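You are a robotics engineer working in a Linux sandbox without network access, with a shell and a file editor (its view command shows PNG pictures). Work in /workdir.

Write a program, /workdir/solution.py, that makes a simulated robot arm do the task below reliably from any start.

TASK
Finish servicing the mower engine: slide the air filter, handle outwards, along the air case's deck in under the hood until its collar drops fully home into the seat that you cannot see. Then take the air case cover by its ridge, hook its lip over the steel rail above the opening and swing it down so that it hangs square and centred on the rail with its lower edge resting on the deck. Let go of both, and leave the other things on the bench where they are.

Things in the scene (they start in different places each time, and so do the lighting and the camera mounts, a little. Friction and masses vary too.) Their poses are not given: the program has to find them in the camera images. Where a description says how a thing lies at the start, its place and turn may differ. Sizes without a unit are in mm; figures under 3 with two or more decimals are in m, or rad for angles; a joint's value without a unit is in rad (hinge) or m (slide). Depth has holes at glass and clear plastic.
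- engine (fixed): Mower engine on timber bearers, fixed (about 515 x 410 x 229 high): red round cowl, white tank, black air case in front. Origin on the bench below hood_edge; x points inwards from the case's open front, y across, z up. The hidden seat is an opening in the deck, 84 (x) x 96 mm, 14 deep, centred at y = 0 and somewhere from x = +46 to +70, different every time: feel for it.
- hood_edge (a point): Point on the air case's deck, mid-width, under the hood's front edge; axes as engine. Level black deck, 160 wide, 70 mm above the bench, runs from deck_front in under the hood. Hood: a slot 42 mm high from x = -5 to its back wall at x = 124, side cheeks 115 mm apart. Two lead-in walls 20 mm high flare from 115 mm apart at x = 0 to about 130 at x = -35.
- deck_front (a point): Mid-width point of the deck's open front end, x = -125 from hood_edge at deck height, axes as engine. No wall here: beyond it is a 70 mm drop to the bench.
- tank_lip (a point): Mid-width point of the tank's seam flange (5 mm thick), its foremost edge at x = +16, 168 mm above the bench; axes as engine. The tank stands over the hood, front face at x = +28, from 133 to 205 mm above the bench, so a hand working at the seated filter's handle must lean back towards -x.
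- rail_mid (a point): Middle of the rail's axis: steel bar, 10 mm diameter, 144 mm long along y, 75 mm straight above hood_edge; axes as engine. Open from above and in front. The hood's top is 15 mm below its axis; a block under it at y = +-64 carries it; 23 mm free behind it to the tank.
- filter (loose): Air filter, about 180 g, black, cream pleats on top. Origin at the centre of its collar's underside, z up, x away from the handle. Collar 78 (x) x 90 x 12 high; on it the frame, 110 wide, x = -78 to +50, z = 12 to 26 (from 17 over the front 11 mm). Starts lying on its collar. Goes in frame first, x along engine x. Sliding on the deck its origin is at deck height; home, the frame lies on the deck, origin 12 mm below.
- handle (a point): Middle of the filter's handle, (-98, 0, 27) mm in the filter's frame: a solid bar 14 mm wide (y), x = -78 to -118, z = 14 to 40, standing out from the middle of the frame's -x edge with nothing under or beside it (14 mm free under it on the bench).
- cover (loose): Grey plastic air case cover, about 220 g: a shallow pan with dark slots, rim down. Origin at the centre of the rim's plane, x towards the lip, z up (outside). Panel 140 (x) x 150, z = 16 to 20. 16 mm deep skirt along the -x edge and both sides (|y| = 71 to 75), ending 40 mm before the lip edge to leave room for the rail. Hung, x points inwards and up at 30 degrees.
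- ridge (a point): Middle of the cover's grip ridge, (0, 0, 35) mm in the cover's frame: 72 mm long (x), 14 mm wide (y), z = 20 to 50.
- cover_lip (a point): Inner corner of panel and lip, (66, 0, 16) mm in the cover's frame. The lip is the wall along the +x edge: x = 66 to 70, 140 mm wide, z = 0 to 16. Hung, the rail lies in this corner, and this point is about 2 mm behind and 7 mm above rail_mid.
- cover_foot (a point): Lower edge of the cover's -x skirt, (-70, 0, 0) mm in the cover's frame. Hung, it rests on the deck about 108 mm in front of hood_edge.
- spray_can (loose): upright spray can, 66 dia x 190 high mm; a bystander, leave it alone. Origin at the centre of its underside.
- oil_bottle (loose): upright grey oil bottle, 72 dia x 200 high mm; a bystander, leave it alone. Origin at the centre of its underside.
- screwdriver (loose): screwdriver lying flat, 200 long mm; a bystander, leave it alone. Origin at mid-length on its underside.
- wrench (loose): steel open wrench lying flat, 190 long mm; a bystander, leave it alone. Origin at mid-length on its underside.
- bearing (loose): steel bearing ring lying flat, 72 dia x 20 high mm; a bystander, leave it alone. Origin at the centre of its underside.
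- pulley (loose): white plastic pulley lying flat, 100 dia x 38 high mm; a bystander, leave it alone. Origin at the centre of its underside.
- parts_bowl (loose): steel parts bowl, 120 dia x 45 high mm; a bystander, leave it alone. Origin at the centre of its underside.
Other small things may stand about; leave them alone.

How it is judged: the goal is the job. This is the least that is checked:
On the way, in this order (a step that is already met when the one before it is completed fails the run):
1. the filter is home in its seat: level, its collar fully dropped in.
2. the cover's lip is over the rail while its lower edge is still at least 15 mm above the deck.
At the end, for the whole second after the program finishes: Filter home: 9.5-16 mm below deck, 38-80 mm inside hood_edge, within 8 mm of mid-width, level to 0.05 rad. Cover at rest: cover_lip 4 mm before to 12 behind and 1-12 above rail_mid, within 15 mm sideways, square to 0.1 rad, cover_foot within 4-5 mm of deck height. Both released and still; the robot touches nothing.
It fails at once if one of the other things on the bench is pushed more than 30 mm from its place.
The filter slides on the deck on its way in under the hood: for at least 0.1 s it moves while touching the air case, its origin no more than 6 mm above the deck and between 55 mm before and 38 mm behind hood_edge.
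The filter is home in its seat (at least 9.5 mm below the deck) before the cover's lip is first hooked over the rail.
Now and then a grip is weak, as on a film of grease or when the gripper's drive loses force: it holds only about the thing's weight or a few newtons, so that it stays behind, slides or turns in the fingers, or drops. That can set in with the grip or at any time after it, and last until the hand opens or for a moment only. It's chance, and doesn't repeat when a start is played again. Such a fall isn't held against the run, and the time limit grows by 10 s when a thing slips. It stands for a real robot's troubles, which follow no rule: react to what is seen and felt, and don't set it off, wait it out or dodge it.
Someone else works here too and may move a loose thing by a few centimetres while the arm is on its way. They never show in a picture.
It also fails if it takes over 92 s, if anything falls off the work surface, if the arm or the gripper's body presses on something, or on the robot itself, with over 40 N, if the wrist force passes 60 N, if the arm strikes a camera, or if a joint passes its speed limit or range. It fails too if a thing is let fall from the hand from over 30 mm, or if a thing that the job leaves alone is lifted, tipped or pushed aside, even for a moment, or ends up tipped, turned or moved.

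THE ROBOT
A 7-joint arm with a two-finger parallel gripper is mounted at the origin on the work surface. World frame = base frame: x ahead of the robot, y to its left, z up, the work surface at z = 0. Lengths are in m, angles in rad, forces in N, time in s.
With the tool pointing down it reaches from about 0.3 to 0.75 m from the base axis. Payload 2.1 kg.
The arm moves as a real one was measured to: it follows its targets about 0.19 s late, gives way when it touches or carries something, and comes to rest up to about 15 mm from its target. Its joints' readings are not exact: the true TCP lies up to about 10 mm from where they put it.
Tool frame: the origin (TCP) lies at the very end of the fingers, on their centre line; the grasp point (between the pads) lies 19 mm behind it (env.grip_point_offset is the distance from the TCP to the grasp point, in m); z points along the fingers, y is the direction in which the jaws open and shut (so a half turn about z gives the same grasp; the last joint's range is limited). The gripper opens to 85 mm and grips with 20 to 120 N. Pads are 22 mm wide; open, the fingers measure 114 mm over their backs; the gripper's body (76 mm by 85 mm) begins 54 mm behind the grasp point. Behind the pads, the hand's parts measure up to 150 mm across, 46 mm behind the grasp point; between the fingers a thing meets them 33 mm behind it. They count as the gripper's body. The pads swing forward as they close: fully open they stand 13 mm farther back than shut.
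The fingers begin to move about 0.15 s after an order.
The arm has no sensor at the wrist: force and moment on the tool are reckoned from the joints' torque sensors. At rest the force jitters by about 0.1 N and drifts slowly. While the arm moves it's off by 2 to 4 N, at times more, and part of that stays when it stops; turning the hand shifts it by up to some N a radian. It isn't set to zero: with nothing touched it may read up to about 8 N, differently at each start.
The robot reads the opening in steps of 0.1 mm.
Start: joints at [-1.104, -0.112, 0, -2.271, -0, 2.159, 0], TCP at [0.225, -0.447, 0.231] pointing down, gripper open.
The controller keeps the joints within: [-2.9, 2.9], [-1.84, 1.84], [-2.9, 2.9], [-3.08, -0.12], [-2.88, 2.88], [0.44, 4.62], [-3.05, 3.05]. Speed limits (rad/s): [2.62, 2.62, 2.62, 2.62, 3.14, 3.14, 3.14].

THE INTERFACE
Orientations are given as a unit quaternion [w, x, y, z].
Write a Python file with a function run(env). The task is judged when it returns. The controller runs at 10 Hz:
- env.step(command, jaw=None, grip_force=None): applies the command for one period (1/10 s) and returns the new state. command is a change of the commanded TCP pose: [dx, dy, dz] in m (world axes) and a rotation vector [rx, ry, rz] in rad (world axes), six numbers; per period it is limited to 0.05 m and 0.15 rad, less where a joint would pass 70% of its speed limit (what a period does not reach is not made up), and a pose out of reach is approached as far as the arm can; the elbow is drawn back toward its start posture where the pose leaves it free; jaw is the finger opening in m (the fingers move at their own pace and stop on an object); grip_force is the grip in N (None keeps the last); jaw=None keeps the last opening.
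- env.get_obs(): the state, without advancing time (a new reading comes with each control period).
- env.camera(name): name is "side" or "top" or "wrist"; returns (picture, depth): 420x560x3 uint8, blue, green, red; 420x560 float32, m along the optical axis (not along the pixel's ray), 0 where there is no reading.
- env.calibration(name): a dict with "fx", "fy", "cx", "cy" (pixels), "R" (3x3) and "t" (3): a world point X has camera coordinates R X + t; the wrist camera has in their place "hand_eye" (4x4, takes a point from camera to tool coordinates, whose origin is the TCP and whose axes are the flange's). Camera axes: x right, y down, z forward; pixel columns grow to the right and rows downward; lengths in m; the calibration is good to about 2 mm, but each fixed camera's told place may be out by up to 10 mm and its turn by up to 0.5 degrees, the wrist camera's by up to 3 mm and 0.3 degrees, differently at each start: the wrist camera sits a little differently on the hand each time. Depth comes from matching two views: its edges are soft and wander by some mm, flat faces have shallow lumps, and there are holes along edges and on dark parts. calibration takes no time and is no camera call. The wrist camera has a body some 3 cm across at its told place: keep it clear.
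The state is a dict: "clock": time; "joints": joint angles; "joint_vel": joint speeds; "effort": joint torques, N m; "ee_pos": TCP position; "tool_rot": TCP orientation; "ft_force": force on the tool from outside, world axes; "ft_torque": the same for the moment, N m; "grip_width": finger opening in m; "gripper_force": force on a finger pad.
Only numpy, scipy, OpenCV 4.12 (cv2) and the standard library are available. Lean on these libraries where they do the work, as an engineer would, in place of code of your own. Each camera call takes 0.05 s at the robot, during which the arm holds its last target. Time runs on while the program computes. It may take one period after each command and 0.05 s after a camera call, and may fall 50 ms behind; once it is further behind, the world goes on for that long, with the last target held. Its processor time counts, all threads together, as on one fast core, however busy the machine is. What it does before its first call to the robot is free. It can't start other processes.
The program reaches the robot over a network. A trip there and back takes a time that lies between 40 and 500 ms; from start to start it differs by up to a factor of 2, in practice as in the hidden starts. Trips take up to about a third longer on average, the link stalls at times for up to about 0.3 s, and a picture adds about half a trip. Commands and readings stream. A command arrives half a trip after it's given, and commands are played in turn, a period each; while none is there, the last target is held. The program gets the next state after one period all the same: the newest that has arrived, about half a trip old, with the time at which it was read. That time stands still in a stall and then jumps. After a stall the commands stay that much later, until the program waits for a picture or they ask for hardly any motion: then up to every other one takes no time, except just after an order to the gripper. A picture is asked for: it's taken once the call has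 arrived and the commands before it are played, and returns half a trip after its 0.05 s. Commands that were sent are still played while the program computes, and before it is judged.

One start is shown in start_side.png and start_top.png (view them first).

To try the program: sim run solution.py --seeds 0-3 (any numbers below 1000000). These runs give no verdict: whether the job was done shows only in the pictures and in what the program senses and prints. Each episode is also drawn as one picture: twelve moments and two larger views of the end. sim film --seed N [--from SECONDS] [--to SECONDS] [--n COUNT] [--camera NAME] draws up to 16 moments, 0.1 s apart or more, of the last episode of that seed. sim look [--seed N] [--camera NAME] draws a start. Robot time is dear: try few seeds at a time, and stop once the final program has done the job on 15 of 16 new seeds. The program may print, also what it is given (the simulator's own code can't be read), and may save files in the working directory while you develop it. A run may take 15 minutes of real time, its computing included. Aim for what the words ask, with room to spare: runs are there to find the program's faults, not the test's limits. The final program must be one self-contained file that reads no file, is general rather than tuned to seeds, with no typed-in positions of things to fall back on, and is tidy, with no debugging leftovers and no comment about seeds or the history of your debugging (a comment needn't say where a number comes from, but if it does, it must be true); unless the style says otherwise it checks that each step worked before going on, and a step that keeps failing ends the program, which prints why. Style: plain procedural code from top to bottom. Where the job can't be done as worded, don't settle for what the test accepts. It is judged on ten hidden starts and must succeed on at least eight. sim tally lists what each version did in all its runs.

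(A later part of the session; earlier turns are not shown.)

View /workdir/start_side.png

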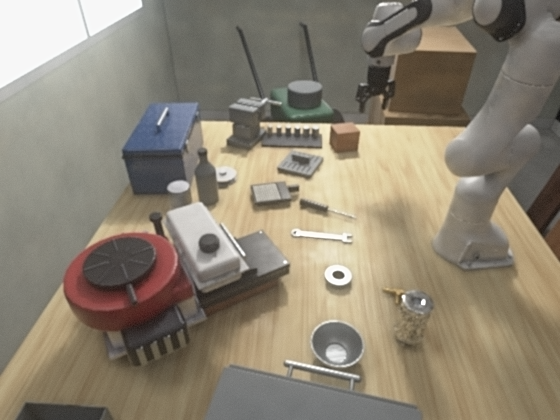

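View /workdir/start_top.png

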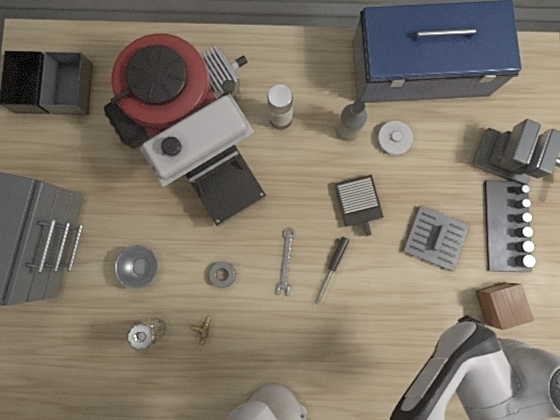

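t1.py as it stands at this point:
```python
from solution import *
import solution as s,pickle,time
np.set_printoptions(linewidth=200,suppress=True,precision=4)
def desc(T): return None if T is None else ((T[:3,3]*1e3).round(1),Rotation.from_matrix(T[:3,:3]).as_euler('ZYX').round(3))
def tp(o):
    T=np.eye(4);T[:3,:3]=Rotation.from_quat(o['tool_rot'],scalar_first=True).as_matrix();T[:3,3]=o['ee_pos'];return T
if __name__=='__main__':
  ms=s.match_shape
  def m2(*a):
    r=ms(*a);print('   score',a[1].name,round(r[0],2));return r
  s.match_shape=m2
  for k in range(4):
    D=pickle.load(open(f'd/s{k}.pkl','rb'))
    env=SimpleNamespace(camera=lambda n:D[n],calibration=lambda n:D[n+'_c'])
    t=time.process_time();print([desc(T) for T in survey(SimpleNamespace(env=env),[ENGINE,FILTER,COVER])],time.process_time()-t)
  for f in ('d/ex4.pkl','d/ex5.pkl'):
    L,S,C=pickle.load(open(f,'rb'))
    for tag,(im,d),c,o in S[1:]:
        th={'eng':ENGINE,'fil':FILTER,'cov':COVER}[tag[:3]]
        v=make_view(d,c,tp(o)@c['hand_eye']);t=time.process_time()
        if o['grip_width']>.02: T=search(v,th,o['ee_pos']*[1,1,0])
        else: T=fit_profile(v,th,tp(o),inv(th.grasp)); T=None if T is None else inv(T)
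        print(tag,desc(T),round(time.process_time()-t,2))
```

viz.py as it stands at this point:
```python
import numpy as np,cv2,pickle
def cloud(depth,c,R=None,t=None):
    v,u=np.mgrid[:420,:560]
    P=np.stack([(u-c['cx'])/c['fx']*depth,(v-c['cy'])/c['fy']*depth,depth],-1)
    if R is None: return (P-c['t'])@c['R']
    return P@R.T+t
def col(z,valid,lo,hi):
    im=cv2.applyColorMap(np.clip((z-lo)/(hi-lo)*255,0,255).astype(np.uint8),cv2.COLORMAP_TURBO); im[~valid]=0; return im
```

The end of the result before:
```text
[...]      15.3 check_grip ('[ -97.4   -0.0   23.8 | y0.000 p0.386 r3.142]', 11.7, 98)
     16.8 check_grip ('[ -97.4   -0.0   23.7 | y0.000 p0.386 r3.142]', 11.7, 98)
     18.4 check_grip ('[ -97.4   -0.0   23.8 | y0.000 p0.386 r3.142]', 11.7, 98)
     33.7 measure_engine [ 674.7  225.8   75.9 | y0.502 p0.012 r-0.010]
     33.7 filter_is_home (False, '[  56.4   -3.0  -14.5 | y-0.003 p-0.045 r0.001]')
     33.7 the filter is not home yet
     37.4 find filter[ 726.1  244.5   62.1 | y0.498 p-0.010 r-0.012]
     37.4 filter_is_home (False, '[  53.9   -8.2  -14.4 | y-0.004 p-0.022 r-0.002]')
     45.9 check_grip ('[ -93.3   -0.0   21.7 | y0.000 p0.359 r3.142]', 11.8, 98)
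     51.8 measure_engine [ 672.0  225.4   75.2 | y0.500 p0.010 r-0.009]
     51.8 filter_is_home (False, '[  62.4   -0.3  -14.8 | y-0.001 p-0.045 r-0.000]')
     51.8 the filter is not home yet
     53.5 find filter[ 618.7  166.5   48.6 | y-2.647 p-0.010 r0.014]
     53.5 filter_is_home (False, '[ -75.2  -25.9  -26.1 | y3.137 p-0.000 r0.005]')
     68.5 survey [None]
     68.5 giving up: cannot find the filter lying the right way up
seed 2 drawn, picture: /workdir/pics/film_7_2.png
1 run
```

```bash
cd /workdir; cat > lg.py <<'E'
from t1 import *
import sys
from viz import col
np.set_printoptions(linewidth=220,suppress=True,precision=1)
L,S,ev,HE=pickle.load(open(f'd/r{sys.argv[1]}.pkl','rb'))
if sys.argv[2]=='img':
    ims=[]
    for t in map(float,sys.argv[3:]):
        s=min(S,key=lambda s:abs(s[5]['clock']-t));v=make_view(s[3],s[4],tp(s[5])@HE);P=cloud(v,np.eye(4),1)
        ims.append(np.vstack([cv2.imdecode(s[2],1),col(np.nan_to_num(P[...,2]),s[3]>0,0,.16)]))
    cv2.imwrite('m.png',np.hstack(ims))
elif sys.argv[2] in('seat_filter','hook_cover'):
  for n,i,a in ev:
    if n!=sys.argv[2]: continue
    E,H=a[:2];print()
    ref=pose(*RAIL_HOOKED) if n=='hook_cover' else np.eye(4)
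    for j in range(i,min(len(L)-1,i+200)):
        tag,c,k,o,trim,_=L[j];g=L[j+1][5]
        if tag not in(n,'let_go'): break
        if j%int(sys.argv[3]): continue
        G=inv(E)@g@H@ref;M=inv(E)@tp(o)@H@ref
        print(tag[:4],'%.1f'%o['clock'],G[:3,3]*1e3,'%.3f'%pitch_of(G),'| meas',M[:3,3]*1e3,'p%.3f y%.3f r%.3f'%(pitch_of(M),yaw_of(M),M[2,1]),'F',o['ft_force']@E[:3,:3],'My %.2f'%(o['ft_torque']@E[:3,1]),'trim',trim[:3]@E[:3,:3]*1e3,round(o['grip_width']*1e3,1),round(o['gripper_force']))
else:
    t0,t1=map(float,sys.argv[2:4])
    for j in range(len(L)-1):
        tag,c,k,o,trim,_=L[j];g=L[j+1][5]
        if t0<=o['clock']<=t1: print(tag[:6],'%.1f'%o['clock'],g[:3,3]*1e3,'err',difference(g,tp(o))*1e3,'trim',trim*1e3,'F',o['ft_force'],round(o['grip_width']*1e3,1),round(o['gripper_force']),k or '')
E
python3 lg.py 6 8 14; python3 lg.py 6 seat_filter 2; python3 lg.py 6 img 5.1 33.7 37.4 53.5
```

View /workdir/m.png

```text
take 8.1 [ 449.4 -309.4  136.4] err [-2.8  1.7 -2.6  1.3  7.  -4.4] trim [ 4.9 -4.8  0.9 -4.1 -5.3 -8.6] F [-0.3  1.  -2.5] 85.4 0 
take 8.2 [ 446.7 -310.4  126.9] err [ -5.5   0.7 -11.9  -0.1   8.4  -9.4] trim [ 4.6 -4.4  1.1 -3.8 -4.  -9.1] F [-0.4  1.1 -2.6] 85.4 0 
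take 8.3 [ 443.1 -311.7  114.1] err [ -8.6  -0.6 -23.5  -2.7   8.3 -16.1] trim [ 4.6 -4.4  1.1 -3.8 -4.  -9.1] F [-0.2  1.  -2.6] 85.4 0 
take 8.4 [ 439.1 -313.1  100.1] err [-11.2  -1.4 -33.1  -6.7   6.9 -17. ] trim [ 4.6 -4.4  1.1 -3.8 -4.  -9.1] F [ 1.4  0.3 -0.7] 85.4 0 
take 8.5 [ 435.4 -314.5   87.2] err [-13.   -1.8 -37.3 -11.2   9.  -10. ] trim [ 4.6 -4.4  1.1 -3.8 -4.  -9.1] F [ 0.4 -0.1 -1.1] 85.4 0 
take 8.6 [ 432.8 -315.4   77.8] err [-12.5  -2.2 -34.  -13.4   9.6  -4.8] trim [ 4.6 -4.4  1.1 -3.8 -4.  -9.1] F [ 0.5 -0.6 -0.6] 85.4 0 
take 8.7 [ 431.7 -315.8   74.1] err [ -9.6  -1.8 -23.4 -13.3   6.6   1.5] trim [ 4.6 -4.4  1.1 -3.8 -4.  -9.1] F [-0.4 -0.3 -3.1] 85.4 0 
take 8.8 [ 431.7 -315.8   74.1] err [ -5.2  -1.3 -10.4 -11.7   0.3   7.5] trim [ 3.4 -4.5 -1.  -6.1 -3.1 -7.3] F [ 1.5 -1.6 -1.3] 85.4 0 
take 8.9 [ 431.7 -315.8   74.1] err [ -1.8  -0.8  -1.5 -10.1  -5.9  10.3] trim [ 2.5 -4.6 -2.3 -8.4 -3.2 -5.4] F [ 1.3 -0.4 -2.9] 85.4 0 
take 9.0 [ 431.7 -315.8   74.1] err [-0.2 -0.3  2.9 -7.9 -8.3 10.3] trim [  2.2  -4.8  -2.6 -10.4  -4.4  -3.3] F [ 0.4  0.4 -1.8] 85.4 0 
take 9.1 [ 431.7 -315.8   74.1] err [ 0.1  0.2  4.2 -5.6 -7.3  8.9] trim [  2.1  -4.9  -2.  -12.   -6.   -1.3] F [-0.1  1.2 -1.6] 85.4 0 
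take 9.2 [ 431.7 -315.8   74.1] err [-0.1  0.7  3.9 -3.6 -4.9  7.1] trim [  2.2  -4.8  -1.2 -13.1  -7.5   0.5] F [-0.5 -0.  -2. ] 85.4 0 
take 9.3 [ 431.7 -315.8   74.1] err [-0.5  1.2  3.5 -1.6 -2.5  5. ] trim [  2.1  -4.7  -0.4 -13.8  -8.5   1.9] F [-0.2 -0.  -2.6] 85.4 0 
take 9.4 [ 431.7 -315.8   74.1] err [-0.8  1.5  3.2 -0.6 -0.7  4. ] trim [  2.   -4.4   0.3 -14.1  -9.    2.9] F [-0.8  0.1 -2.2] 85.4 0 
take 9.6 [ 431.7 -315.8   74.1] err [-1.4  1.6  2.8 -0.7  2.2  4.1] trim [  2.   -4.4   0.3 -14.1  -9.    2.9] F [-1.4 -0.3 -1.8] 85.4 0 {'jaw': 0.045, 'grip_force': 100.0}
take 9.7 [ 431.9 -315.9   72.9] err [-1.3  1.5  1.4 -0.8  2.8  4.4] trim [  1.8  -4.1   0.8 -14.3  -8.6   3.7] F [-0.9 -0.3 -1.8] 84.8 0 
take 9.8 [ 432.5 -316.1   69.5] err [-0.9  1.2 -2.1 -0.9  3.2  4.9] trim [  1.5  -3.8   1.4 -14.5  -8.    4.6] F [-1.5 -0.2 -1.7] 72.0 0 
take 9.9 [ 433.4 -316.4   64.5] err [-0.2  0.8 -7.2 -1.   3.5  5.5] trim [  1.1  -3.5   1.9 -14.7  -7.3   5.5] F [-1.6 -0.5 -2.4] 59.0 0 
take 10.0 [ 434.5 -316.8   58.4] err [  0.4   0.1 -13.4  -0.9   4.3   5.4] trim [  0.8  -3.2   2.1 -14.9  -6.4   6.4] F [-1.6 -0.2 -1.6] 45.5 0 
take 10.1 [ 435.6 -317.3   51.7] err [  1.1  -0.6 -19.5   0.6   4.8   2.9] trim [  0.8  -3.2   2.1 -14.9  -6.4   6.4] F [-0.5 -0.9 -2.5] 45.0 0 
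take 10.2 [ 436.8 -317.7   45.1] err [  2.4  -1.4 -23.6   2.6   3.7  -0. ] trim [  0.8  -3.2   2.1 -14.9  -6.4   6.4] F [-0.4 -1.2 -1.7] 45.0 0 
take 10.3 [ 437.8 -318.1   39. ] err [  4.6  -2.6 -24.3   4.2   1.4  -1.8] trim [  0.8  -3.2   2.1 -14.9  -6.4   6.4] F [-0.   0.6 -1.5] 45.0 0 
take 10.4 [ 438.7 -318.4   34. ] err [  6.4  -3.7 -23.4   5.2  -1.2  -2.9] trim [  0.8  -3.2   2.1 -14.9  -6.4   6.4] F [ 0.3 -1.1 -1.6] 45.0 0 
take 10.5 [ 439.3 -318.7   30.6] err [  7.1  -4.2 -19.5   5.7  -3.3  -4.3] trim [  1.7  -3.8  -0.3 -14.   -6.5   5.6] F [-0.5 -0.3 -1.4] 45.0 0 
take 10.6 [ 439.5 -318.7   29.3] err [  6.7  -4.  -14.4   5.4  -4.   -4.6] trim [  2.8  -4.6  -2.5 -12.9  -7.    4.6] F [ 0.7  0.3 -1.9] 45.0 0 
take 10.7 [ 439.5 -318.7   28.7] err [ 5.8 -3.4 -9.7  4.2 -3.4 -2.7] trim [  4.   -5.3  -4.5 -11.9  -7.8   3.5] F [ 0.4  0.6 -2.2] 45.0 0 
take 10.8 [ 439.5 -318.7   27.3] err [ 4.7 -2.6 -5.8  1.6 -2.2  1.7] trim [  5.1  -5.9  -6.1 -11.   -8.4   3. ] F [-0.8 -1.4 -1.6] 45.0 0 
take 10.9 [ 439.5 -318.8   25.9] err [ 3.4 -1.6 -2.9 -0.2 -1.2  4.2] trim [  6.1  -6.4  -6.8 -10.7  -8.9   3.3] F [-0.  -1.1 -2.9] 45.0 0 
take 11.0 [ 439.5 -318.8   25.3] err [ 1.9 -0.3  0.1  0.9 -1.1 -0.8] trim [  6.7  -6.8  -6.8 -10.8  -9.1   4.2] F [-0.2 -0.7 -2.1] 45.0 0 
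take 11.1 [ 439.5 -318.8   25.3] err [ 1.   0.9  2.3  2.7 -1.6 -6.8] trim [  7.1  -6.8  -6.4 -10.6  -9.3   4. ] F [-0.2  0.6 -0.4] 45.0 0 
take 11.2 [ 439.5 -318.8   25.3] err [  0.1   2.4   5.    4.1  -2.2 -11.8] trim [  7.3  -6.6  -5.8 -10.   -9.7   2.7] F [-1.   0.6 -0.6] 45.0 0 
take 11.3 [ 439.5 -318.8   25.3] err [ -0.7   3.2   6.4   4.2  -2.4 -13.5] trim [  7.4  -6.2  -4.8  -9.2 -10.1   0.3] F [-0.6 -0.2 -0.8] 45.0 0 
take 11.4 [ 439.5 -318.8   25.3] err [ -1.4   3.5   6.7   4.   -2.1 -13.7] trim [  7.2  -5.5  -3.6  -8.4 -10.6  -2.4] F [-1.5  0.1 -0.8] 45.0 0 
take 11.5 [ 439.5 -318.8   25.3] err [ -2.6   3.6   6.3   3.7  -0.9 -12.6] trim [  6.9  -4.8  -2.2  -7.6 -11.   -5.1] F [-1.1 -0.4 -1.9] 45.0 0 
take 11.6 [ 439.5 -318.8   25.3] err [ -3.8   3.5   5.8   2.8   0.6 -10.6] trim [  6.4  -4.1  -1.   -6.8 -11.2  -7.7] F [-1.3  0.6 -2.7] 45.0 0 
take 11.7 [ 439.5 -318.8   25.3] err [-5.1  3.4  5.3  1.7  2.3 -7.7] trim [  5.6  -3.4   0.2  -6.3 -11.1  -9.8] F [-0.5 -0.1 -2.2] 45.0 0 
take 11.8 [ 439.5 -318.8   25.3] err [-6.1  3.4  4.8  0.6  3.8 -4.9] trim [  4.6  -2.7   1.3  -5.9 -10.6 -11.3] F [ 0.3 -0.  -2.2] 45.0 0 
take 11.9 [ 439.5 -318.8   25.3] err [-7.   3.5  4.4 -0.3  5.2 -2.1] trim [  3.4  -2.1   2.2  -5.8  -9.8 -12.3] F [-0.2 -0.5 -1.7] 45.0 0 
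take 12.0 [ 439.5 -318.8   25.3] err [-7.6  3.7  4.  -1.1  6.2  0.4] trim [  2.   -1.4   3.1  -5.9  -8.8 -12.7] F [ 0.5 -0.6 -1.8] 45.0 0 
take 12.1 [ 439.5 -318.8   25.3] err [-7.6  3.7  4.1 -2.2  6.3  2.3] trim [  0.5  -0.6   3.9  -6.1  -7.6 -12.6] F [ 0.3 -0.1 -2.5] 45.0 0 
take 12.2 [ 439.5 -318.8   25.3] err [-6.9  3.5  4.3 -3.3  5.2  3.5] trim [ -1.1   0.1   4.7  -6.5  -6.3 -12.2] F [ 0.7 -0.2 -2.6] 45.0 0 
take 12.3 [ 439.5 -318.8   25.3] err [-5.7  3.1  4.3 -3.9  3.9  4.2] trim [ -2.4   0.8   5.6  -7.2  -5.3 -11.5] F [ 1.7 -1.  -2.3] 45.0 0 
take 12.4 [ 439.5 -318.8   25.3] err [-4.4  2.5  3.7 -3.9  2.7  4.4] trim [ -3.6   1.4   6.4  -8.   -4.5 -10.6] F [ 1.5 -0.8 -2.5] 45.0 0 
take 12.5 [ 439.5 -318.8   25.3] err [-3.   1.9  2.9 -3.4  1.7  4.1] trim [-4.4  2.   7.2 -8.7 -3.9 -9.8] F [ 1.2 -0.8 -2.9] 45.0 0 
take 12.6 [ 439.5 -318.8   25.3] err [-1.6  1.2  1.9 -2.6  0.8  3.6] trim [-5.   2.3  7.8 -9.4 -3.6 -8.9] F [ 0.  -1.5 -2.6] 45.0 0 
take 12.7 [ 439.5 -318.8   25.3] err [-0.6  0.6  0.9 -1.8  0.   2.9] trim [-5.4  2.6  8.1 -9.9 -3.4 -8.2] F [ 0.9 -1.3 -2.6] 45.0 0 
take 12.8 [ 439.5 -318.8   25.3] err [ 0.4  0.  -0.  -0.9 -0.6  2. ] trim [ -5.5   2.7   8.3 -10.3  -3.4  -7.7] F [-0.7 -1.1 -2. ] 45.0 0 
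take 12.9 [ 439.5 -318.8   25.3] err [ 1.2 -0.5 -0.8 -0.2 -1.2  1.2] trim [ -5.4   2.7   8.3 -10.5  -3.6  -7.3] F [-0.2 -1.8 -2.5] 45.0 0 
take 13.0 [ 439.5 -318.8   25.3] err [ 1.8 -0.8 -1.3  0.3 -1.6  0.5] trim [ -5.1   2.6   8.2 -10.5  -3.8  -7. ] F [ 0.4 -0.6 -3.6] 45.0 0 
take 13.1 [ 439.5 -318.8   25.3] err [ 2.1 -1.1 -1.7  0.6 -2.  -0.2] trim [ -5.1   2.6   8.2 -10.5  -3.8  -7. ] F [ 0.2 -1.1 -3. ] 45.0 0 {'jaw': 0.0}
take 13.2 [ 439.5 -318.8   25.3] err [ 2.2 -1.2 -1.8  0.6 -2.3 -0.8] trim [ -5.1   2.6   8.2 -10.5  -3.8  -7. ] F [-0.2 -1.2 -3. ] 45.0 0 {'jaw': 0.0}
take 13.3 [ 439.5 -318.8   25.3] err [ 2.2 -1.3 -1.8  0.4 -2.4 -1.1] trim [ -5.1   2.6   8.2 -10.5  -3.8  -7. ] F [-0.1 -1.3 -2.8] 42.5 0 {'jaw': 0.0}
take 13.4 [ 439.5 -318.8   25.3] err [ 2.1 -1.4 -1.8  0.1 -2.4 -1.3] trim [ -5.1   2.6   8.2 -10.5  -3.8  -7. ] F [-0.3 -1.6 -2.8] 28.0 0 {'jaw': 0.0}
take 13.5 [ 439.5 -318.8   25.3] err [ 2.  -1.6 -1.8 -0.1 -2.5 -1.5] trim [ -5.1   2.6   8.2 -10.5  -3.8  -7. ] F [-1.9 -0.3 -0.1] 12.4 66 {'jaw': 0.0}
take 13.6 [ 439.5 -318.8   25.3] err [ 1.9 -1.7 -2.1  0.2 -2.1 -1.2] trim [ -5.1   2.6   8.2 -10.5  -3.8  -7. ] F [ 0.9 -1.1 -3.8] 11.7 98 {'jaw': 0.0}
take 13.7 [ 439.5 -318.8   25.3] err [ 1.9 -1.8 -2.1 -0.1 -2.1 -1. ] trim [ -5.1   2.6   8.2 -10.5  -3.8  -7. ] F [ 0.9 -0.8 -3.6] 11.7 98 {'jaw': 0.0}
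take 13.8 [ 439.5 -318.8   25.3] err [ 1.9 -1.8 -2.1 -0.4 -2.1 -1. ] trim [ -5.1   2.6   8.2 -10.5  -3.8  -7. ] F [ 1.1 -0.9 -3.8] 11.7 98 {'jaw': 0.0}

seat 18.6 [-97.4  -0.   21.7] -0.013 | meas [-113.1    6.1   28.1] p-0.014 y0.009 r-0.001 F [-1.2  1.4 -4.5] My 0.79 trim [ 0.4 -1.6  5.9] 11.7 98
seat 18.8 [-92.6  -0.   12.1] -0.037 | meas [-110.2    1.    24.8] p-0.022 y0.005 r-0.005 F [-0.4  1.8 -3.4] My 0.87 trim [ 5.5 -3.2  4.8] 11.7 98
seat 19.0 [-90.   -0.    6.9] -0.050 | meas [-105.7   -1.1   20.4] p-0.032 y0.003 r-0.007 F [-1.   2.9 -4. ] My 0.79 trim [10.3 -3.1  3.1] 11.7 98
seat 19.2 [-90.   -0.    6.9] -0.050 | meas [-93.5  -2.1   8.1] p-0.051 y-0.002 r-0.002 F [-0.5  1.1 -3.3] My 0.74 trim [14.3 -2.5  0.8] 11.7 98
seat 19.4 [-90.   -0.    6.9] -0.050 | meas [-88.7  -1.8   3.6] p-0.055 y-0.004 r0.004 F [ 0.1  0.2 -4.6] My 0.77 trim [15.1 -1.7  0.8] 11.7 98
seat 19.6 [-90.   -0.    6.9] -0.050 | meas [-85.8  -1.    2.1] p-0.055 y-0.003 r0.006 F [-1.9  1.6 -3.7] My 0.70 trim [14.1 -1.2  2.2] 11.7 98
seat 19.9 [-90.   -0.    6.9] -0.050 | meas [-84.9  -0.1   2.1] p-0.054 y-0.001 r0.005 F [-1.7  0.8 -4.4] My 0.71 trim [12.3 -0.9  4. ] 11.7 98
seat 20.1 [-90.   -0.    6.9] -0.050 | meas [-84.6   0.2   2.1] p-0.053 y-0.000 r0.003 F [-1.2  0.8 -5. ] My 0.71 trim [10.2 -0.9  5.7] 11.7 98
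seat 20.2 [-90.   -0.    6.9] -0.050 | meas [-84.5  -0.    2.1] p-0.053 y0.000 r0.002 F [-1.4  1.2 -5.4] My 0.71 trim [ 7.9 -1.   7.5] 11.7 98
seat 20.4 [-90.   -0.    6.9] -0.050 | meas [-84.6  -0.6   2.2] p-0.053 y-0.002 r0.001 F [-1.4  0.9 -5.4] My 0.72 trim [ 5.7 -0.9  9.4] 11.7 98
seat 20.6 [-90.   -0.    6.9] -0.050 | meas [-83.8  -1.4   4.3] p-0.050 y-0.009 r0.002 F [-0.8  0.8 -5.8] My 0.72 trim [ 3.5 -0.7 11. ] 11.7 98
seat 20.8 [-90.   -0.    6.9] -0.050 | meas [-83.8  -1.8   6.9] p-0.046 y-0.012 r0.003 F [-1.1  0.7 -5.8] My 0.70 trim [ 0.9 -0.4 11.9] 11.7 98
seat 21.1 [-90.   -0.    6.9] -0.050 | meas [-86.   -1.7   8.4] p-0.044 y-0.011 r0.001 F [ 1.   2.5 -5.8] My 0.78 trim [-1.3 -0.2 11.9] 11.7 98
seat 21.2 [-80.   -0.    6.9] -0.050 | meas [-88.5  -1.4   8.9] p-0.045 y-0.007 r-0.002 F [ 0.   2.  -5.1] My 0.80 trim [-2.6  0.1 11.5] 11.7 98
seat 21.4 [-70.   -0.    6.9] -0.050 | meas [-88.6  -0.5   9.1] p-0.045 y-0.005 r-0.003 F [ 0.2  1.4 -5.3] My 0.80 trim [-2.1  0.3 10.9] 11.7 98
seat 21.6 [-60.   -0.    3.9] -0.050 | meas [-84.9   1.2  12. ] p-0.039 y0.002 r-0.006 F [-1.6  0.  -4.5] My 0.78 trim [ 2.3  0.2 10.1] 11.7 98
seat 21.8 [-50.    0.    0.9] -0.050 | meas [-74.2   1.8  15.7] p-0.032 y0.013 r-0.013 F [-1.8 -0.3 -5.2] My 0.73 trim [ 2.3  0.2 10.1] 11.7 98
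seat 22.1 [-40.    0.   -2.1] -0.050 | meas [-61.7   2.   12.6] p-0.031 y0.015 r-0.013 F [-1.4 -0.4 -5.3] My 0.72 trim [ 2.3  0.2 10.1] 11.7 98
seat 22.2 [-30.   -0.   -2.3] -0.050 | meas [-51.4   2.    8.1] p-0.033 y0.016 r-0.012 F [-1.2  1.3 -3.4] My 0.80 trim [ 2.3  0.2 10.1] 11.7 98
seat 22.4 [-20.   -0.   -2.6] -0.050 | meas [-41.6   2.1   5.8] p-0.033 y0.016 r-0.011 F [-3.5 -1.  -4.8] My 0.69 trim [ 2.3  0.2 10.1] 11.7 98
seat 22.6 [-10.    0.   -2.8] -0.050 | meas [-30.9   2.3   5.7] p-0.032 y0.016 r-0.010 F [-2.4  1.3 -4.4] My 0.72 trim [ 2.3  0.2 10.1] 11.7 98
seat 22.9 [ 0.  -0.  -3.1] -0.050 | meas [-20.9   2.4   5.8] p-0.032 y0.016 r-0.009 F [-1.5  1.5 -4.9] My 0.75 trim [ 2.3  0.2 10.1] 11.7 98
seat 23.0 [10.  -0.  -4.6] -0.050 | meas [-11.4   2.6   5.5] p-0.032 y0.016 r-0.008 F [-1.5  1.2 -3.2] My 0.78 trim [ 2.3  0.2 10.1] 11.7 98
seat 23.2 [20.  -0.  -6.1] -0.050 | meas [-1.5  2.7  4.8] p-0.032 y0.016 r-0.008 F [-1.6  1.2 -3.7] My 0.77 trim [ 2.3  0.2 10.1] 11.7 98
seat 23.4 [30.  -0.  -7.6] -0.050 | meas [8.3 2.8 3.3] p-0.032 y0.017 r-0.007 F [-2.7  0.2 -3.6] My 0.74 trim [ 2.3  0.2 10.1] 11.7 98
seat 23.6 [37.5  0.  -8.7] -0.050 | meas [18.2  2.9  1.6] p-0.032 y0.017 r-0.006 F [-1.5  1.6 -4.8] My 0.76 trim [ 2.3  0.2 10.1] 11.7 98
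seat 23.8 [42.5  0.  -9.1] -0.050 | meas [27.9  2.9  0.1] p-0.032 y0.017 r-0.006 F [-2.1 -0.3 -2.2] My 0.76 trim [ 2.3  0.2 10.1] 11.7 98
seat 24.1 [47.5 -0.  -9.1] -0.050 | meas [34.7  2.9 -1.4] p-0.032 y0.017 r-0.005 F [-0.7  1.5 -3.3] My 0.82 trim [ 2.3  0.2 10.1] 11.7 98
seat 24.2 [52.5 -0.  -9.1] -0.050 | meas [39.6  2.8 -1.8] p-0.032 y0.017 r-0.005 F [ 0.1  1.1 -3.4] My 0.84 trim [ 2.3  0.2 10.1] 11.7 98
seat 24.4 [57.5  0.  -9.1] -0.050 | meas [44.6  2.8 -1.5] p-0.032 y0.017 r-0.004 F [-0.8  0.  -4.2] My 0.79 trim [ 2.3  0.2 10.1] 11.7 98
seat 24.6 [62.5 -0.  -9.1] -0.050 | meas [49.8  2.8 -1.4] p-0.032 y0.017 r-0.004 F [-1.6 -0.5 -3.2] My 0.78 trim [ 2.3  0.2 10.1] 11.7 98
seat 24.8 [67.5  0.  -9.1] -0.050 | meas [54.5  2.8 -1.5] p-0.032 y0.017 r-0.004 F [-2.3  0.8 -3.7] My 0.75 trim [ 2.3  0.2 10.1] 11.7 98
seat 25.0 [72.5 -0.  -9.1] -0.050 | meas [59.5  2.8 -1.5] p-0.032 y0.017 r-0.003 F [-1.5  0.4 -5. ] My 0.75 trim [ 2.3  0.2 10.1] 11.7 98
seat 25.2 [77.5 -0.  -9.1] -0.050 | meas [64.7  2.7 -1.6] p-0.032 y0.017 r-0.003 F [-1.1  0.7 -5.9] My 0.75 trim [ 2.3  0.2 10.1] 11.7 98
seat 25.4 [82.5  0.  -9.1] -0.050 | meas [68.8  2.7 -1.7] p-0.032 y0.017 r-0.003 F [-2.3  1.5 -5.1] My 0.72 trim [ 2.3  0.2 10.1] 11.7 98
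seat 25.6 [87.5 -0.  -9.1] -0.050 | meas [72.5  2.9 -2.2] p-0.034 y0.016 r-0.002 F [-5.5  0.9 -2. ] My 1.37 trim [ 2.3  0.2 10.1] 11.7 99
seat 25.9 [92.5 -0.  -9.1] -0.050 | meas [72.6  3.1 -2.5] p-0.041 y0.014 r0.001 F [-7.9  1.2 -1.1] My 1.83 trim [ 2.3  0.2 10.1] 11.7 99
seat 26.0 [94.2  0.  -9.4] -0.049 | meas [72.6  3.3 -2.5] p-0.048 y0.012 r0.003 F [-9.3  0.9 -0.2] My 2.33 trim [ 2.3  0.2 10.1] 11.7 99
seat 26.2 [ 89.2  -0.  -11.9] -0.041 | meas [72.4  3.5 -2.9] p-0.056 y0.011 r0.004 F [-12.8   0.5   0.5] My 2.71 trim [ 2.3  0.2 10.1] 11.7 99
seat 26.4 [ 81.9  -0.  -15.4] -0.031 | meas [72.4  3.4 -3. ] p-0.056 y0.011 r0.004 F [-13.1   0.8   0.5] My 2.63 trim [ 2.3  0.2 10.1] 11.7 99
seat 26.6 [ 75.4   0.  -18.6] -0.021 | meas [72.3  3.3 -3.4] p-0.055 y0.011 r0.004 F [-11.4   0.6   1.9] My 1.89 trim [ 2.3  0.2 10.1] 11.7 99
seat 26.8 [ 72.6   0.  -20. ] -0.017 | meas [72.5  2.6 -3.9] p-0.038 y0.008 r-0.002 F [-6.9  1.4  3.3] My 0.98 trim [ 2.3  0.2 10.1] 11.7 99
seat 27.1 [ 72.6   0.  -20. ] -0.017 | meas [73.   2.5 -4.4] p-0.018 y0.006 r-0.008 F [-4.   0.9  1.4] My 0.42 trim [ 2.3  0.2 10.1] 11.7 99
seat 27.2 [ 72.6   0.  -20. ] -0.017 | meas [73.2  2.4 -4.5] p-0.011 y0.005 r-0.009 F [-3.3  1.5  0.8] My 0.37 trim [ 2.3  0.2 10.1] 11.7 99
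seat 27.4 [ 69.6  -0.  -16. ] -0.017 | meas [73.2  2.4 -4.4] p-0.011 y0.005 r-0.009 F [-3.7  1.4  1. ] My 0.41 trim [ 2.3  0.2 10.1] 11.7 99
seat 27.6 [ 66.6  -0.  -16. ] -0.017 | meas [73.2  2.4 -4.4] p-0.010 y0.005 r-0.008 F [-2.9  1.5  1.1] My 0.33 trim [ 2.3  0.2 10.1] 11.7 99
seat 27.8 [ 63.6  -0.  -16. ] -0.017 | meas [73.3  2.3 -4.3] p-0.007 y0.004 r-0.009 F [-1.3  1.6  0. ] My 0.03 trim [ 2.3  0.2 10.1] 11.7 99
seat 28.1 [ 60.6  -0.  -16. ] -0.017 | meas [72.9  1.5 -4.5] p-0.003 y0.002 r-0.009 F [ 0.3  2.  -0.7] My -0.09 trim [ 2.3  0.2 10.1] 11.7 99
seat 28.2 [ 57.6  -0.  -16. ] -0.017 | meas [72.4  0.8 -4.8] p0.001 y0.001 r-0.009 F [0.8 2.1 0.7] My -0.20 trim [ 2.3  0.2 10.1] 11.7 99
seat 28.4 [ 54.6  -0.  -16. ] -0.017 | meas [70.7 -0.2 -4.9] p0.002 y-0.001 r-0.010 F [ 1.6  1.2 -0.1] My -0.20 trim [ 2.3  0.2 10.1] 11.7 99
seat 28.6 [ 51.6  -0.  -16. ] -0.017 | meas [68.2 -1.  -4.9] p0.003 y-0.002 r-0.010 F [2.4 0.1 0.1] My -0.18 trim [ 2.3  0.2 10.1] 11.7 99
seat 28.9 [ 48.6  -0.  -16. ] -0.017 | meas [65.7 -1.  -5. ] p0.003 y-0.001 r-0.011 F [2.8 0.2 1.1] My -0.17 trim [ 2.3  0.2 10.1] 11.7 99
seat 29.0 [ 45.6  -0.  -16. ] -0.017 | meas [62.8 -1.  -5.1] p0.002 y-0.001 r-0.011 F [ 1.5  1.1 -0.4] My -0.19 trim [ 2.3  0.2 10.1] 11.7 99
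let_ 29.2 [ 44.1  -0.  -16. ] -0.017 | meas [ 57.   -0.8 -10.7] p-0.004 y0.000 r-0.011 F [ 3.2 -0.5 -3.1] My -0.33 trim [ 2.3  0.2 10.1] 11.5 99
let_ 29.4 [ 44.1  -0.  -16. ] -0.017 | meas [ 57.2  -0.7 -10.4] p-0.003 y0.001 r-0.011 F [ 3.4  0.1 -2.2] My -0.32 trim [ 2.3  0.2 10.1] 14.0 5
let_ 29.6 [ 44.1  -0.  -16. ] -0.017 | meas [ 52.7  -1.6 -12. ] p-0.008 y0.001 r-0.012 F [-0.5  0.4 -2.2] My 0.50 trim [ 2.3  0.2 10.1] 43.5 0
let_ 29.8 [ 46.   -0.5 -15. ] -0.015 | meas [ 51.1  -2.1 -12. ] p-0.009 y0.000 r-0.012 F [-0.6  0.8 -1.9] My 0.48 trim [1.1 0.1 5. ] 45.0 0
let_ 30.0 [ 51.4  -2.1 -12.1] -0.009 | meas [ 50.8  -2.  -12. ] p-0.009 y0.000 r-0.012 F [-0.9  0.8 -2.1] My 0.46 trim [1.1 0.1 5. ] 45.0 0
let_ 30.2 [47.8 -1.9 -2.9] -0.009 | meas [ 50.7  -2.  -12.1] p-0.010 y0.000 r-0.012 F [-0.5  0.8 -2.2] My 0.49 trim [1.1 0.1 5. ] 45.0 0
let_ 30.4 [40.3 -1.7 16.1] -0.009 | meas [ 51.3  -2.2 -10.6] p-0.008 y0.000 r-0.012 F [-1.2  0.7 -3.1] My 0.48 trim [1.1 0.1 5. ] 45.0 0
let_ 30.6 [34.1 -1.5 31.8] -0.009 | meas [54.4 -3.2  2.1] p0.006 y0.001 r-0.017 F [-1.1  0.5 -3.5] My 0.43 trim [1.1 0.1 5. ] 45.0 0
let_ 30.6 [33.  -1.5 34.3] -0.009 | meas [54.4 -3.2  2.1] p0.006 y0.001 r-0.017 F [-1.1  0.5 -3.5] My 0.43 trim [1.1 0.1 5. ] 45.0 0

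seat 46.0 [57.4  0.  -9.1] -0.050 | meas [ 54.9   0.4 -14.9] p-0.022 y-0.001 r-0.000 F [-0.2 -0.1 -2.7] My 0.48 trim [0.4 0.  4.3] 11.8 98
seat 46.2 [62.4  0.  -9.1] -0.050 | meas [ 55.3   0.5 -14.4] p-0.031 y-0.000 r-0.002 F [-0.4  0.6 -4.8] My 0.72 trim [0.4 0.  4.3] 11.8 98
seat 46.4 [67.4  0.  -9.1] -0.050 | meas [ 58.    0.9 -11.4] p-0.038 y-0.000 r-0.001 F [ 0.3  1.9 -4.8] My 0.73 trim [0.4 0.  4.3] 11.8 98
seat 46.6 [72.4  0.  -9.1] -0.050 | meas [59.9  1.3 -9.4] p-0.042 y-0.001 r-0.000 F [-2.4  1.4 -5.7] My 1.08 trim [0.4 0.  4.3] 11.8 98
seat 46.8 [77.4  0.  -9.1] -0.050 | meas [60.   1.2 -9.9] p-0.050 y-0.003 r0.001 F [-4.6  1.6 -4.7] My 1.57 trim [0.4 0.  4.3] 11.8 98
seat 47.0 [82.4  0.  -9.1] -0.050 | meas [ 59.9   0.9 -11.6] p-0.059 y-0.003 r0.003 F [-7.4  0.4 -3. ] My 2.12 trim [0.4 0.  4.3] 11.8 98
seat 47.2 [87.4  0.  -9.1] -0.050 | meas [ 59.7   0.7 -13. ] p-0.068 y-0.003 r0.004 F [-11.7   0.9  -1.9] My 2.72 trim [0.4 0.  4.3] 11.8 98
seat 47.4 [ 84.6  -0.  -10.2] -0.047 | meas [ 59.7   0.6 -12.7] p-0.075 y-0.003 r0.005 F [-12.6   0.1  -0.4] My 3.10 trim [0.4 0.  4.3] 11.8 99
seat 47.6 [ 77.7   0.  -12.9] -0.038 | meas [ 59.5   0.6 -13.1] p-0.076 y-0.003 r0.005 F [-11.4  -0.1  -0. ] My 2.61 trim [0.4 0.  4.3] 11.8 99
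seat 47.8 [ 69.5  -0.  -16.1] -0.028 | meas [ 59.4   0.5 -13.5] p-0.075 y-0.003 r0.004 F [-9.3  1.4  0.5] My 2.16 trim [0.4 0.  4.3] 11.8 98
seat 48.0 [ 62.6  -0.  -18.9] -0.020 | meas [ 59.4   0.3 -14.7] p-0.057 y-0.005 r-0.001 F [-3.2  1.8 -0.4] My 1.23 trim [0.4 0.  4.3] 11.8 98
seat 48.2 [ 59.7  -0.  -20. ] -0.017 | meas [ 59.7   0.5 -15.4] p-0.035 y-0.007 r-0.008 F [-0.8  0.5 -1.1] My 0.44 trim [0.4 0.  4.3] 11.8 98
seat 48.4 [ 59.7  -0.  -20. ] -0.017 | meas [ 59.9   0.4 -15.3] p-0.025 y-0.007 r-0.010 F [-3.3  1.5  3.6] My 0.93 trim [0.4 0.  4.3] 11.8 99
seat 48.6 [ 59.7  -0.  -20. ] -0.017 | meas [ 59.9   0.4 -15.3] p-0.025 y-0.008 r-0.010 F [-2.4  1.2  2.7] My 0.86 trim [0.4 0.  4.3] 11.8 99
let_ 48.8 [ 59.7  -0.  -20. ] -0.017 | meas [ 59.9   0.4 -15.3] p-0.025 y-0.008 r-0.009 F [-2.3  1.2  2.6] My 0.89 trim [0.4 0.  4.3] 11.8 99
let_ 49.0 [ 59.7  -0.  -20. ] -0.017 | meas [ 59.2  -1.  -16.1] p-0.024 y-0.010 r-0.010 F [ 0.8  1.8 -1.7] My 0.49 trim [0.4 0.  4.3] 38.8 0
let_ 49.2 [ 59.7  -0.  -20. ] -0.017 | meas [ 58.8  -1.9 -16.4] p-0.024 y-0.011 r-0.010 F [ 0.9  1.8 -2.7] My 0.47 trim [0.4 0.  4.3] 45.0 0
let_ 49.4 [ 59.   -1.4 -17.4] -0.022 | meas [ 58.8  -1.9 -16.4] p-0.024 y-0.011 r-0.010 F [ 0.7  1.5 -2.9] My 0.45 trim [0.2 0.  2.1] 45.0 0
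let_ 49.6 [ 57.9  -1.9 -13.8] -0.024 | meas [ 58.7  -2.  -16.5] p-0.024 y-0.011 r-0.010 F [ 0.9  1.5 -2.9] My 0.47 trim [0.2 0.  2.1] 45.0 0
let_ 49.8 [52.3 -1.6  2.2] -0.024 | meas [ 58.8  -2.  -16.4] p-0.024 y-0.011 r-0.010 F [ 0.8  1.9 -3.6] My 0.48 trim [0.2 0.  2.1] 45.0 0
let_ 50.0 [45.6 -1.4 21.4] -0.024 | meas [61.4 -2.7 -7.3] p-0.013 y-0.011 r-0.013 F [-0.5  0.1 -2.8] My 0.41 trim [0.2 0.  2.1] 45.0 0
let_ 50.2 [42.4 -1.3 30.8] -0.024 | meas [59.7 -2.2 13.2] p-0.007 y-0.009 r-0.014 F [ 1.1  1.4 -3.1] My 0.47 trim [0.2 0.  2.1] 45.0 0
```

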